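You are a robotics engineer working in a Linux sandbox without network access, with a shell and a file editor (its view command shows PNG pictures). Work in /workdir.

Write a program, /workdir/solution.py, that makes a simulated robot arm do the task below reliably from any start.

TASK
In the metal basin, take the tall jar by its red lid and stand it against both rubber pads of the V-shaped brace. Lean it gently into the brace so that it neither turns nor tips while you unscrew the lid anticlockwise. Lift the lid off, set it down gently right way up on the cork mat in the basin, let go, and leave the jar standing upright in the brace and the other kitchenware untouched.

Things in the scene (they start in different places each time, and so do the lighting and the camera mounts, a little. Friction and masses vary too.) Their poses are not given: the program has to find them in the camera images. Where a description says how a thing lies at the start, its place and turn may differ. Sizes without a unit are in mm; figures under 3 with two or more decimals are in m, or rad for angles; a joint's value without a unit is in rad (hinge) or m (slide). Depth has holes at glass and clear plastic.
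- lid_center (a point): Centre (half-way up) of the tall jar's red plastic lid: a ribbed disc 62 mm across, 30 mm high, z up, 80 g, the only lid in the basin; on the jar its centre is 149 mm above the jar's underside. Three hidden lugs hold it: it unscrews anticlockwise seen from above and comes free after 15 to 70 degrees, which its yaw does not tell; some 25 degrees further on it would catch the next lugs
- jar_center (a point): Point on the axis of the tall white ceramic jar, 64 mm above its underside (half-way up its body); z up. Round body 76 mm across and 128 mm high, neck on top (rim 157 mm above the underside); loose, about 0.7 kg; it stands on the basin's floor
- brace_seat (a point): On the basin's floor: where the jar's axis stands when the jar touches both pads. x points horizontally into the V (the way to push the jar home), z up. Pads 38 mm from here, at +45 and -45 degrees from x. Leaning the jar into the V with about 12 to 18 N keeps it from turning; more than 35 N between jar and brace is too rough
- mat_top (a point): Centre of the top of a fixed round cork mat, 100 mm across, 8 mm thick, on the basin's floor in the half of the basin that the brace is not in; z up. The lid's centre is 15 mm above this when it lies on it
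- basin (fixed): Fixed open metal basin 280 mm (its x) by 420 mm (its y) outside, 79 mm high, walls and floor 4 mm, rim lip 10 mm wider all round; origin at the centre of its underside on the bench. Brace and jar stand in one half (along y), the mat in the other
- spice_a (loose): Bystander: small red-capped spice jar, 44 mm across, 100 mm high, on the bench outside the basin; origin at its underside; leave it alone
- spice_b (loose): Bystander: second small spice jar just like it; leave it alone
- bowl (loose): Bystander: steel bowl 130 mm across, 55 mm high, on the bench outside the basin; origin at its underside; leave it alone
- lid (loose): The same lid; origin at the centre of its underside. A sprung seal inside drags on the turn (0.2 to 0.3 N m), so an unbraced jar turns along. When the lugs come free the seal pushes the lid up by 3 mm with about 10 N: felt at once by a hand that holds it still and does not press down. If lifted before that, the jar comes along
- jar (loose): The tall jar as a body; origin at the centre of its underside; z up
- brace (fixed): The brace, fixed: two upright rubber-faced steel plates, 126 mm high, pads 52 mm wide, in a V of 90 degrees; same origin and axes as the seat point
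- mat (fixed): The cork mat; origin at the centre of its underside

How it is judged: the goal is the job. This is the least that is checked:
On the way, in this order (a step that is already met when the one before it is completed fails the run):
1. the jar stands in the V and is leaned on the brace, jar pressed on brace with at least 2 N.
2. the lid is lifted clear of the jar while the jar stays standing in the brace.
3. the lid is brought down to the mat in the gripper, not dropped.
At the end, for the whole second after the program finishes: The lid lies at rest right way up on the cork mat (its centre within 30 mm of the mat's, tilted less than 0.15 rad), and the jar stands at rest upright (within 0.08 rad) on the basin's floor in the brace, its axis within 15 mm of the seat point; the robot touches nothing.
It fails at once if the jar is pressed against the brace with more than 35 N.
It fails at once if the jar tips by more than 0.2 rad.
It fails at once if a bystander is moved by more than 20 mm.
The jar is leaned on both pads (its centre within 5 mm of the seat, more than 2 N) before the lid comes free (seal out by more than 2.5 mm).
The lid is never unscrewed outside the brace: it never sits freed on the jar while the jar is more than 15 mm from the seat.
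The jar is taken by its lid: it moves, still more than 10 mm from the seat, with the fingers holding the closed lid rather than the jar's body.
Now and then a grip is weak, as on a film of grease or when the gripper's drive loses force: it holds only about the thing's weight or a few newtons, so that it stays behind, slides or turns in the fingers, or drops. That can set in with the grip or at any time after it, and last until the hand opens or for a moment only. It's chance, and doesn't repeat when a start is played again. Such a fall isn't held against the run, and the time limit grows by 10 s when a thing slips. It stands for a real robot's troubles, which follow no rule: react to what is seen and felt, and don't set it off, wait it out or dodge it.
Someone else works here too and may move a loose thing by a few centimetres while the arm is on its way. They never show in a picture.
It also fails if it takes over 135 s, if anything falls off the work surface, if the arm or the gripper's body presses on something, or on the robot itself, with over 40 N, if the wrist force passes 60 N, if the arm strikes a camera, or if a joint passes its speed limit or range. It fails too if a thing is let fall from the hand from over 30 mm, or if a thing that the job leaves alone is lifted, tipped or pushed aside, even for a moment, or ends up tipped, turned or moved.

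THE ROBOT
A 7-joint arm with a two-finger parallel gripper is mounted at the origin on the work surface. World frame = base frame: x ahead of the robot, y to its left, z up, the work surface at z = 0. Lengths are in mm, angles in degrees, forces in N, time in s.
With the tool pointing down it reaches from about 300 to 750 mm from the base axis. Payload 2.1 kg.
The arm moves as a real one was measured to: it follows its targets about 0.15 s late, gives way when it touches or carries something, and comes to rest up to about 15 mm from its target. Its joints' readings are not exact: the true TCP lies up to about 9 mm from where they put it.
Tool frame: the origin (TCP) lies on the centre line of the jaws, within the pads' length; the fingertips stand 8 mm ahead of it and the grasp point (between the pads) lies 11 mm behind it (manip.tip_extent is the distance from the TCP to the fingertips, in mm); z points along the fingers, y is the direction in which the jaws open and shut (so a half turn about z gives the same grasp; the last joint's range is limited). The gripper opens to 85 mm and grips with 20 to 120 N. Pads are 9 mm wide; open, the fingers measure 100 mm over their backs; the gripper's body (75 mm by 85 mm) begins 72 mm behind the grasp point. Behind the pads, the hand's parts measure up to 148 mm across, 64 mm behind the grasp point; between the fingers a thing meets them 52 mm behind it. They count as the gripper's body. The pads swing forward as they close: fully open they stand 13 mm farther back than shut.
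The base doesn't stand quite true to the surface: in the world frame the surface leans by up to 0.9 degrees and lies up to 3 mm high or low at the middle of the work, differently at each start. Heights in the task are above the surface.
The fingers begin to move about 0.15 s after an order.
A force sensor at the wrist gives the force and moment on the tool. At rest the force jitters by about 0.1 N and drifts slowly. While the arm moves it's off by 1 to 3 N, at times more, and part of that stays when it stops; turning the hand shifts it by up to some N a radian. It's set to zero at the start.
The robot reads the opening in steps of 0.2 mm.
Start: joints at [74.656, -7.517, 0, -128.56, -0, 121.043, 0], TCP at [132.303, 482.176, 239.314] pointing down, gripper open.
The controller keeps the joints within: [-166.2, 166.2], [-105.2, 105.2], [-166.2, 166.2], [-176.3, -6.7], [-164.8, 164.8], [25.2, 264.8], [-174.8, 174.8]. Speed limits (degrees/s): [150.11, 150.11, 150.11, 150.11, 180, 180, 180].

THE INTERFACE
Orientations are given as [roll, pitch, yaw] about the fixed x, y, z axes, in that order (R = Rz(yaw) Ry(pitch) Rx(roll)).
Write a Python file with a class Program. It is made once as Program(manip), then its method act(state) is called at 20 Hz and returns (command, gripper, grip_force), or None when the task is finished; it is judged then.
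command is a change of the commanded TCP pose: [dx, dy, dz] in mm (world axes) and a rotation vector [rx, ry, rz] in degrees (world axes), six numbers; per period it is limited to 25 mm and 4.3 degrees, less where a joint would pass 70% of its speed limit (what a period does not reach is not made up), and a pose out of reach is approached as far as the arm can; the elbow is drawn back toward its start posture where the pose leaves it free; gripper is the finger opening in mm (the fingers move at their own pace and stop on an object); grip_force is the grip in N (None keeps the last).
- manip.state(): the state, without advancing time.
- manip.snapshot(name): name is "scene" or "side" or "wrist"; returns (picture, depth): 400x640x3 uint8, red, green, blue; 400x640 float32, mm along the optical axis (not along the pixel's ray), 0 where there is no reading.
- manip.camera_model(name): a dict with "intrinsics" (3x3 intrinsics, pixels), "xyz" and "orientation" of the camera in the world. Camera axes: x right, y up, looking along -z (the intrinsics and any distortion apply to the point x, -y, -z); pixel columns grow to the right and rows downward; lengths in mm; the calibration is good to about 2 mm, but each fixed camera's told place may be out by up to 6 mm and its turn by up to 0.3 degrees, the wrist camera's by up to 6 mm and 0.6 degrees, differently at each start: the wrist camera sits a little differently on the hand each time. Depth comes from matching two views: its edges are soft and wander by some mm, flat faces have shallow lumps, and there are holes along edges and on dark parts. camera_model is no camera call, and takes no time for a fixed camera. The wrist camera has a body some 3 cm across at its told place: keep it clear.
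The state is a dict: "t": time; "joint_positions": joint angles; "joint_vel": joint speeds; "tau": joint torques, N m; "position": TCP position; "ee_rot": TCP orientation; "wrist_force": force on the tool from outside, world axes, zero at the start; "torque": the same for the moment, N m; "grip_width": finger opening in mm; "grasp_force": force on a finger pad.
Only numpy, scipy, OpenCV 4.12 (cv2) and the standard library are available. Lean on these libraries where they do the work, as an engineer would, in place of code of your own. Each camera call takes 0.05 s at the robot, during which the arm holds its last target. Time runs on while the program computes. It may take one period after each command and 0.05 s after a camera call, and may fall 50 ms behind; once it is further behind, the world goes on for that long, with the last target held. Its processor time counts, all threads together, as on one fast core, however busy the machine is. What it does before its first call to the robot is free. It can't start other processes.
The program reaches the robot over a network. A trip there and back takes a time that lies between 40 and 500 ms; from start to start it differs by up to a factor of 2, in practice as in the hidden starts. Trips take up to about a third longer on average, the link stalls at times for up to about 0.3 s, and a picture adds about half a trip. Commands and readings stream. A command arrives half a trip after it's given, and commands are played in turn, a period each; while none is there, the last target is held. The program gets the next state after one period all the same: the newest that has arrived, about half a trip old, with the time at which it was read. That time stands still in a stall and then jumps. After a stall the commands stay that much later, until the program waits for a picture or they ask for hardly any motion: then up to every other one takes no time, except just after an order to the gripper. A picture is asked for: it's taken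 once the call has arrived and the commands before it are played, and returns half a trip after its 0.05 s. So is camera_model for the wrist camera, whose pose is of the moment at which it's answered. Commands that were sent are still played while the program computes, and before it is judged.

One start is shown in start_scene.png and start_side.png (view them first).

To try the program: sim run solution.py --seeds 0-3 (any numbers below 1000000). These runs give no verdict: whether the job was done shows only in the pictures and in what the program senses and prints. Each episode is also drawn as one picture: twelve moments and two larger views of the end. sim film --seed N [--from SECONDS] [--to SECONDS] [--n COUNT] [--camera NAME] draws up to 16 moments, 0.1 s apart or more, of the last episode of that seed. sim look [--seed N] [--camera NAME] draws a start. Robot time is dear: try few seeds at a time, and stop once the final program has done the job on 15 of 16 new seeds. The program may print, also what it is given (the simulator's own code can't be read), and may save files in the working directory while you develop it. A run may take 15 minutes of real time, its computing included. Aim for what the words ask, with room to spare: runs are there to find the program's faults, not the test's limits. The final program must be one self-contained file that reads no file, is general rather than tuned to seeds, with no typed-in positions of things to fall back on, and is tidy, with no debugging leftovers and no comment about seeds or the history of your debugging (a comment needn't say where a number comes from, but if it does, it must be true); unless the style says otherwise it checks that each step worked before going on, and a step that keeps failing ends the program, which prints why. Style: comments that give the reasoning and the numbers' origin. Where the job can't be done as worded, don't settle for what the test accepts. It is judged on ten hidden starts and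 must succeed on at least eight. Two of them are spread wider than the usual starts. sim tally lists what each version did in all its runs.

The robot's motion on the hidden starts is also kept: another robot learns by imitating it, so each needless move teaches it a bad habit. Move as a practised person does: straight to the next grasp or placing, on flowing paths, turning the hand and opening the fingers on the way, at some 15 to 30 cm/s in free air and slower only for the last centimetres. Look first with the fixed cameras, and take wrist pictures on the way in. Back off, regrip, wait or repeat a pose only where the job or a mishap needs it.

View /workdir/start_scene.png

View /workdir/start_side.png

```bash
cd /workdir; ls -la; sim --help; sim run --help; sim look --help; sim film --help; nproc; python3 -c "import sys,numpy,scipy,cv2;print(sys.version,numpy.__version__,scipy.__version__,cv2.__version__)"; python3 -c "import matplotlib"
```

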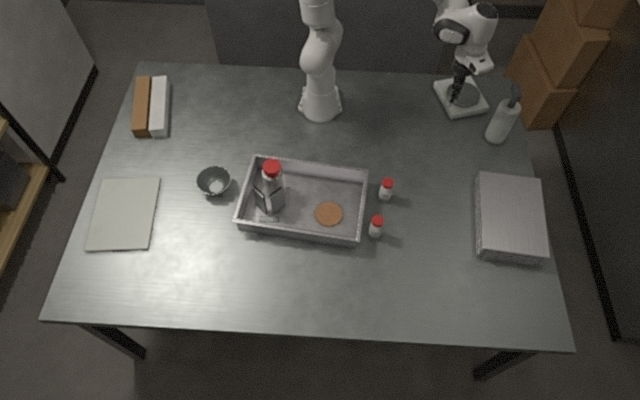

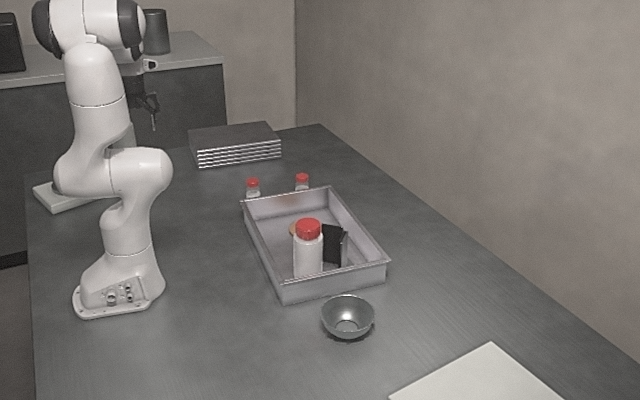

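```text
total 672
drwxr-xr-x  3 agent agent   4096 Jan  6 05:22 .
drwxr-xr-x 23 root  root    4096 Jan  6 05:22 ..
drwxr-xr-x  2 agent agent   4096 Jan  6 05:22 pics
-rw-r--r--  1 agent agent 337896 Jan  1  1970 start_scene.png
-rw-r--r--  1 agent agent 334997 Jan  1  1970 start_side.png
usage: sim [-h] {run,look,film,tally} ...

positional arguments:
  {run,look,film,tally}

options:
  -h, --help            show this help message and exit
usage: sim run [-h] [--seeds SEEDS] [--film] program

positional arguments:
  program

options:
  -h, --help     show this help message and exit
  --seeds SEEDS
  --film
usage: sim look [-h] [--seed SEED] [--camera CAMERA]

options:
  -h, --help       show this help message and exit
  --seed SEED
  --camera CAMERA
usage: sim film [-h] [--seed SEED] [--from START] [--to STOP] [--n N]
                [--camera CAMERA]

options:
  -h, --help       show this help message and exit
  --seed SEED
  --from START
  --to STOP
  --n N
  --camera CAMERA
4
3.13.15 (main, Aug  5 2026, 12:25:43) [GCC 15.3.0] 2.3.5 1.16.1 4.12.0
Traceback (most recent call last):
  File "<string>", line 1, in <module>
    import matplotlib
ModuleNotFoundError: No module named 'matplotlib'
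```

```bash
cd /workdir; mkdir -p data; cat > probe.py <<'E'
import numpy as np, pickle, time, os
class Program:
    def __init__(s, m):
        s.m=m; d={}
        print([a for a in dir(m) if not a.startswith('_')], m.tip_extent)
        print(m.state())
        for n in ('scene','side','wrist'):
            d[n]=(m.snapshot(n), m.camera_model(n)); print(n, d[n][1], m.state()['t'])
        d['state']=m.state()
        k=len(os.listdir('/workdir/data'))
        pickle.dump(d,open('/workdir/data/p_%d.pkl'%time.time_ns(),'wb'))
    def act(s, st): return None
E
time sim run probe.py --seeds 0-1; ls data pics; sim tally
```

```text
seed 0: ran (3.13 s)
  peaks (forces smoothed over 0.04 s; joint_speed as a share of its limit): {'wrist_N': 0.05, 'joint_speed': 0.0}
  printed:
    ['PlanningError', 'camera_model', 'snapshot', 'state', 'tip_extent'] 8.0
    {'t': 0.0, 'joint_positions': array([ 7.46562864e+01, -7.36304204e+00,  2.59967591e-04, -1.28526560e+02,
           -1.12836969e-05,  1.21048967e+02,  2.54347772e-04]), 'joint_vel': array([-0.17679781, -0.08830929, -0.153433  , -0.00863571,  0.08238516,
            0.29122522,  0.03553385]), 'tau': array([ -0.08093213, -27.05890705,  -0.20258285,  23.36668169,
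             0.6803776 ,   2.421663  ,  -0.07801635]), 'position': array([132.30775264, 482.19812796, 238.24733834]), 'ee_rot': array([1.79999957e+02, 1.14551233e-01, 7.46562956e+01]), 'wrist_force': array([0., 0., 0.]), 'torque': array([-0.00282651, -0.00182829, -0.00425151]), 'grasp_force': 0.0, 'grip_width': 85.47}
    scene {'intrinsics': array([[441.65679698,   0.        , 318.69949348],
           [  0.        , 441.65679698, 199.26484747],
           [  0.        ,   0.        ,   1.        ]]), 'xyz': array([1305.35563354,   37.63119634, 1447.53933894]), 'orientation': array([30.35062634, -0.79437034, 91.46253621])} 0.3417
    side {'intrinsics': array([[544.11330868,   0.        , 320.94015435],
           [  0.        , 544.11330868, 199.20643752],
           [  0.        ,   0.        ,   1.        ]]), 'xyz': array([  -83.41196105, -1231.79064146,   880.70185913]), 'orientation': array([ 61.23015128,  -0.20938859, -26.34594172])} 0.8583
    wrist {'intrinsics': array([[421.02930949,   0.        , 327.40494216],
           [  0.        , 421.02930949, 195.44549129],
           [  0.        ,   0.        ,   1.        ]]), 'xyz': array([ 92.30924508, 417.31494497, 401.9484138 ]), 'orientation': array([-1.51283271e+01,  2.53264298e-02,  1.64665092e+02])} 1.6833
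seed 1: ran (3.21 s)
  peaks (forces smoothed over 0.04 s; joint_speed as a share of its limit): {'wrist_N': 0.06, 'joint_speed': 0.0}
  printed:
    ['PlanningError', 'camera_model', 'snapshot', 'state', 'tip_extent'] 8.0
    {'t': 0.0, 'joint_positions': array([ 7.46564284e+01, -7.36180596e+00,  3.18577118e-04, -1.28526585e+02,
            2.90038492e-05,  1.21049802e+02, -5.13874688e-05]), 'joint_vel': array([-0.15245429, -0.03367728,  0.18577993,  0.14407063,  0.10568911,
            0.15771812,  0.07589144]), 'tau': array([ -0.3344845 , -26.72058567,  -0.48346071,  23.48259849,
             0.69474086,   2.45413559,  -0.0785708 ]), 'position': array([132.3064747 , 482.20056462, 238.23762643]), 'ee_rot': array([1.79999984e+02, 1.14976648e-01, 7.46567807e+01]), 'wrist_force': array([0., 0., 0.]), 'torque': array([ 0.00419544, -0.00959896,  0.00283995]), 'grasp_force': 0.0, 'grip_width': 85.47}
    scene {'intrinsics': array([[441.65679698,   0.        , 318.69949348],
           [  0.        , 441.65679698, 199.26484747],
           [  0.        ,   0.        ,   1.        ]]), 'xyz': array([1325.17117378,   29.45416692, 1396.68390694]), 'orientation': array([31.58724369, -0.3031743 , 89.34273936])} 0.375
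    side {'intrinsics': array([[544.11330868,   0.        , 320.94015435],
           [  0.        , 544.11330868, 199.20643752],
           [  0.        ,   0.        ,   1.        ]]), 'xyz': array([  -72.80376411, -1209.32035499,   911.24203582]), 'orientation': array([ 59.83894022,   1.98549798, -27.40158192])} 0.9083
    wrist {'intrinsics': array([[421.02930949,   0.        , 327.40494216],
           [  0.        , 421.02930949, 195.44549129],
           [  0.        ,   0.        ,   1.        ]]), 'xyz': array([ 92.3071108 , 417.31836338, 401.94673797]), 'orientation': array([-1.51277834e+01,  2.53607252e-02,  1.64665378e+02])} 1.75
2 run
data:
p_1799212950008554956.pkl
p_1799212950120456540.pkl

pics:
version 1, probe.py: 2 runs, on seeds 0-1; peak wrist force 0 N, highest fall 0 mm, largest shift of a thing to be left alone 0 mm
The program as it stands hasn't run.

real	0m4.809s
user	0m0.030s
sys	0m0.004s
```

```bash
cd /workdir; for s in 0 1 2 3 4 5 6 7 8 9 10 11; do sim look --seed $s --camera scene; done; ls pics; sim look --seed 0 --camera wrist; sim look --seed 0;  ls pics
```

```text
picture: /workdir/pics/look_1.png
picture: /workdir/pics/look_2.png
picture: /workdir/pics/look_3.png
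picture: /workdir/pics/look_4.png
picture: /workdir/pics/look_5.png
picture: /workdir/pics/look_6.png
picture: /workdir/pics/look_7.png
picture: /workdir/pics/look_8.png
picture: /workdir/pics/look_9.png
picture: /workdir/pics/look_10.png
picture: /workdir/pics/look_11.png
picture: /workdir/pics/look_12.png
look_1.png
look_10.png
look_11.png
look_12.png
look_2.png
look_3.png
look_4.png
look_5.png
look_6.png
look_7.png
look_8.png
look_9.png
picture: /workdir/pics/look_13.png
picture: /workdir/pics/look_14.png
look_1.png
look_10.png
look_11.png
look_12.png
look_13.png
look_14.png
look_2.png
look_3.png
look_4.png
look_5.png
look_6.png
look_7.png
look_8.png
look_9.png
```

```bash
cd /workdir; python3 -c "
import cv2,numpy as np
ims=[cv2.imread('pics/look_%d.png'%i) for i in range(1,13)]
print(ims[0].shape)
c=[cv2.resize(i[110:290,170:450],None,fx=2,fy=2,interpolation=cv2.INTER_CUBIC) for i in ims]
cv2.imwrite('m.png',np.vstack([np.hstack(c[i*3:i*3+3]) for i in range(4)]))
"
```

View /workdir/m.png

View /workdir/pics/look_13.png

```text
(400, 640, 3)
```

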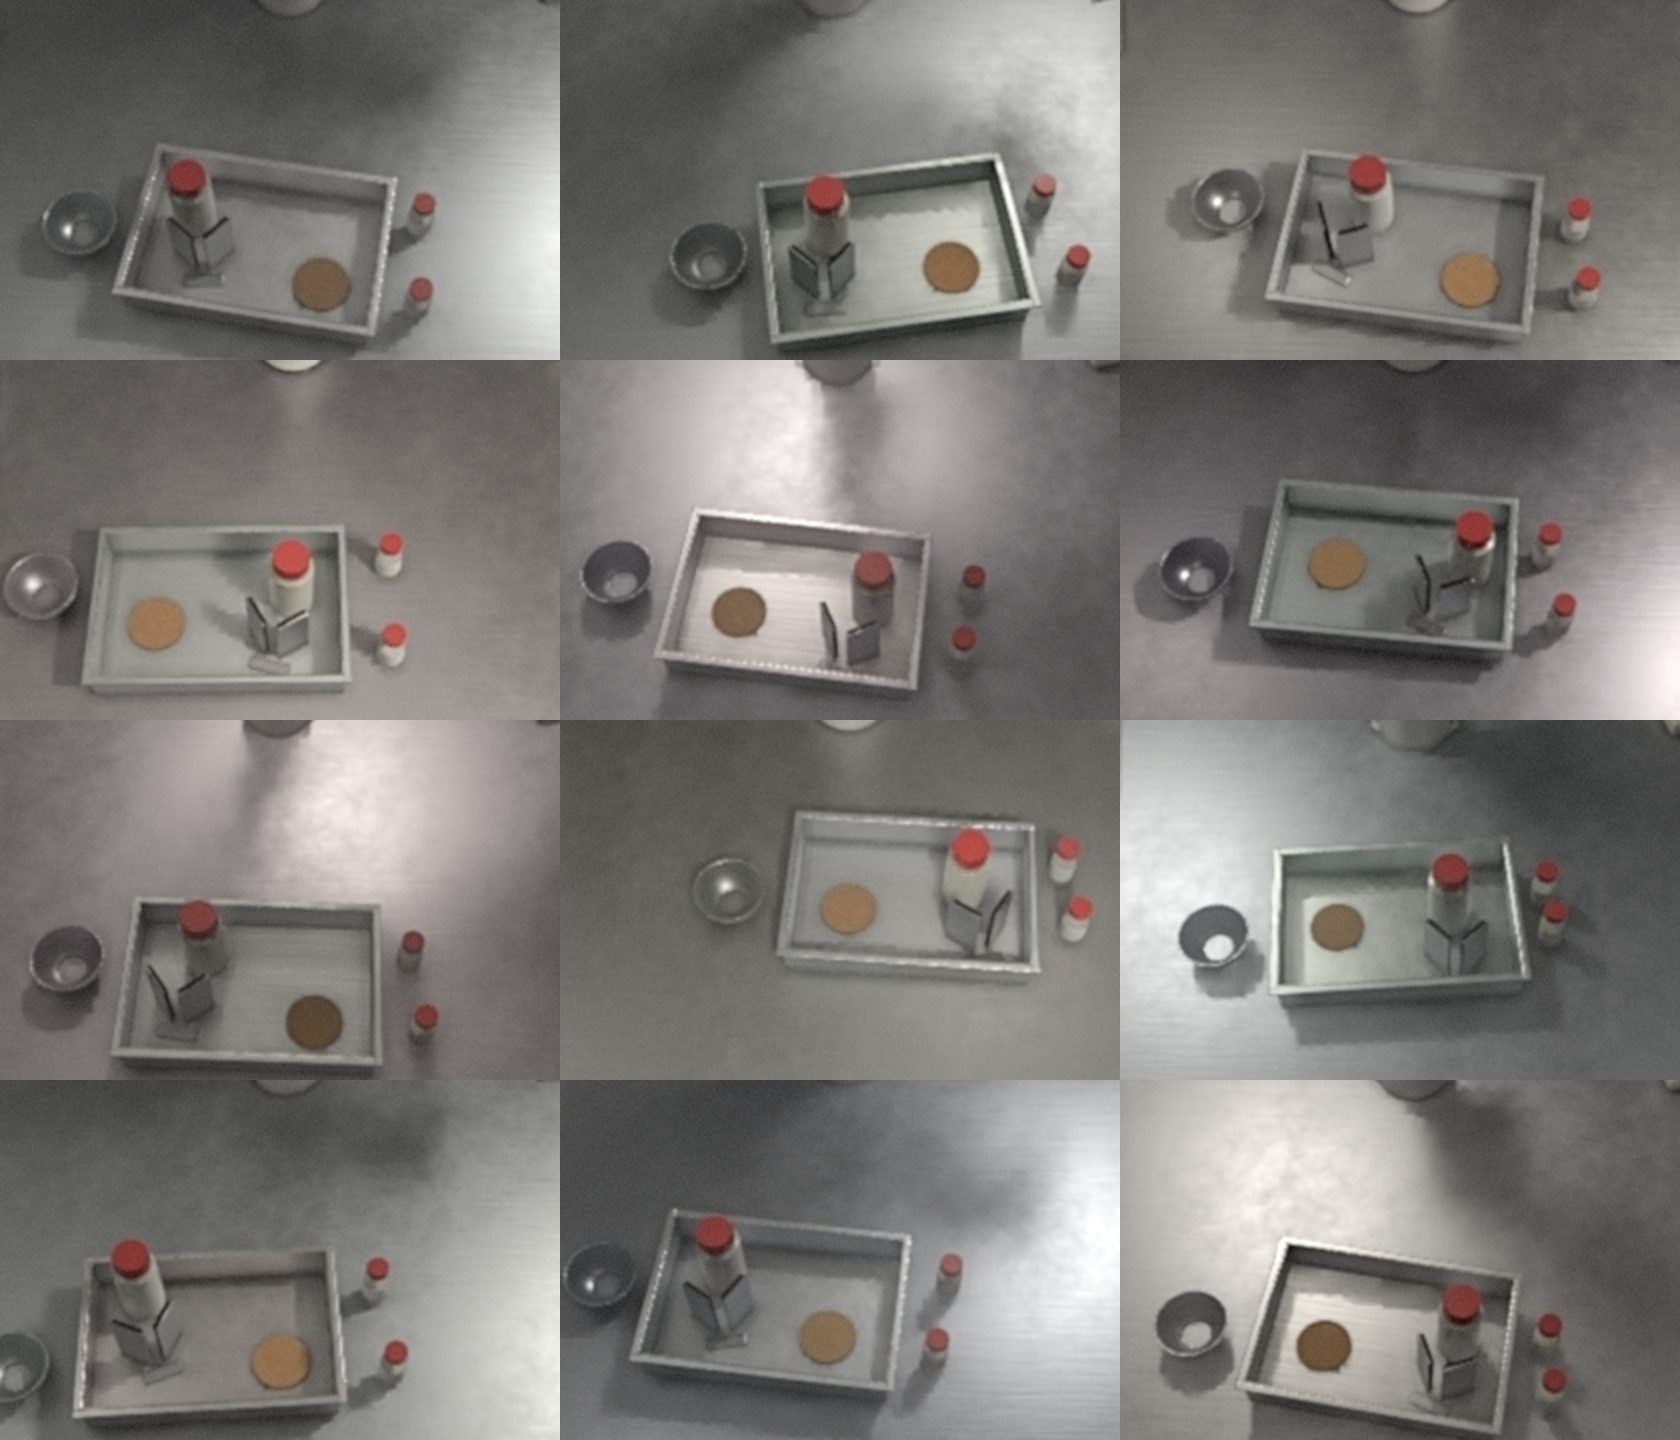

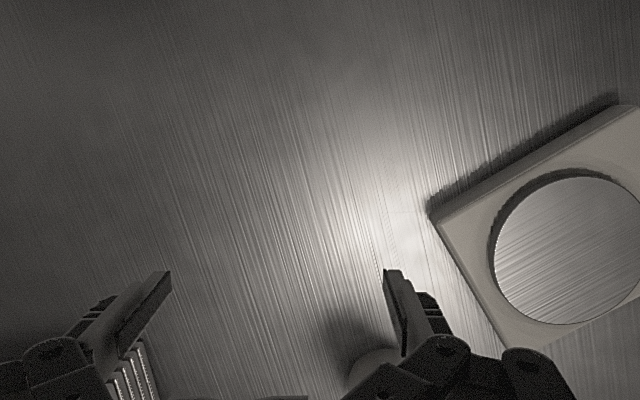

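```bash
cd /workdir; cat > u.py <<'E'
import numpy as np, cv2, pickle, glob
from scipy.spatial.transform import Rotation as Ro
def cloud(depth,cam):
    K=cam['intrinsics']; R=Ro.from_euler('xyz',cam['orientation'],degrees=True).as_matrix()
    v,u=np.mgrid[:400,:640]
    P=np.stack([(u-K[0,2])/K[0,0]*depth,-(v-K[1,2])/K[1,1]*depth,-depth],-1)
    return P@R.T+cam['xyz']
def hmap(P,d,lo=-10,hi=180):
    z=np.clip((P[...,2]-lo)/(hi-lo),0,1); im=cv2.applyColorMap((z*255).astype(np.uint8),cv2.COLORMAP_TURBO); im[d==0]=0; return im
def top(P,d,rgb,x0,x1,y0,y1,s=2,zlo=-20,zhi=200,col=False):
    m=(d>0)&(P[...,2]>zlo)&(P[...,2]<zhi); p=P[m]; c=rgb[m][:,::-1] if col else hmap(P,d)[m]
    o=np.argsort(p[:,2]); im=np.zeros((int((x1-x0)*s),int((y1-y0)*s),3),np.uint8)
    for q,k in zip(p[o],c[o]):
        cv2.circle(im,(int((q[1]-y0)*s),int((q[0]-x0)*s)),1,[int(a) for a in k],-1)
    return im
E
python3 -c "
from u import *
rows=[]
for f in sorted(glob.glob('data/p_*')):
    d=pickle.load(open(f,'rb'))
    for n,box in (('scene',(130,270,210,440)),('side',(170,310,210,440))):
        (rgb,dep),cam=d[n]; P=cloud(dep,cam); a,b,c,e=box
        z=lambda i:cv2.resize(i[a:b,c:e],None,fx=2.6,fy=2.6,interpolation=cv2.INTER_NEAREST)
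        t=top(P,dep,rgb,350,714,-300,298,1)
        rows.append(np.hstack([z(rgb[...,::-1]),z(hmap(P,dep)),t]))
    s=d['state']; Rt=Ro.from_euler('xyz',s['ee_rot'],degrees=True); cam=d['wrist'][1]
    print(Rt.inv().apply(cam['xyz']-s['position']),(Rt.inv()*Ro.from_euler('xyz',cam['orientation'],degrees=True)).as_matrix())
cv2.imwrite('m.png',np.vstack(rows))
"
```

View /workdir/m.png

```text
[ -73.48100053  -21.40497672 -163.56471505] [[-1.52101817e-04 -9.64818956e-01 -2.62915117e-01]
 [-9.99999890e-01  2.63466655e-04 -3.88322377e-04]
 [ 4.43930157e-04  2.62915029e-01 -9.64818890e-01]]
[ -73.48214901  -21.40779029 -163.55422297] [[-1.53848509e-04 -9.64821067e-01 -2.62907370e-01]
 [-9.99999890e-01  2.65037505e-04 -3.87456908e-04]
 [ 4.43506901e-04  2.62907282e-01 -9.64821001e-01]]
```

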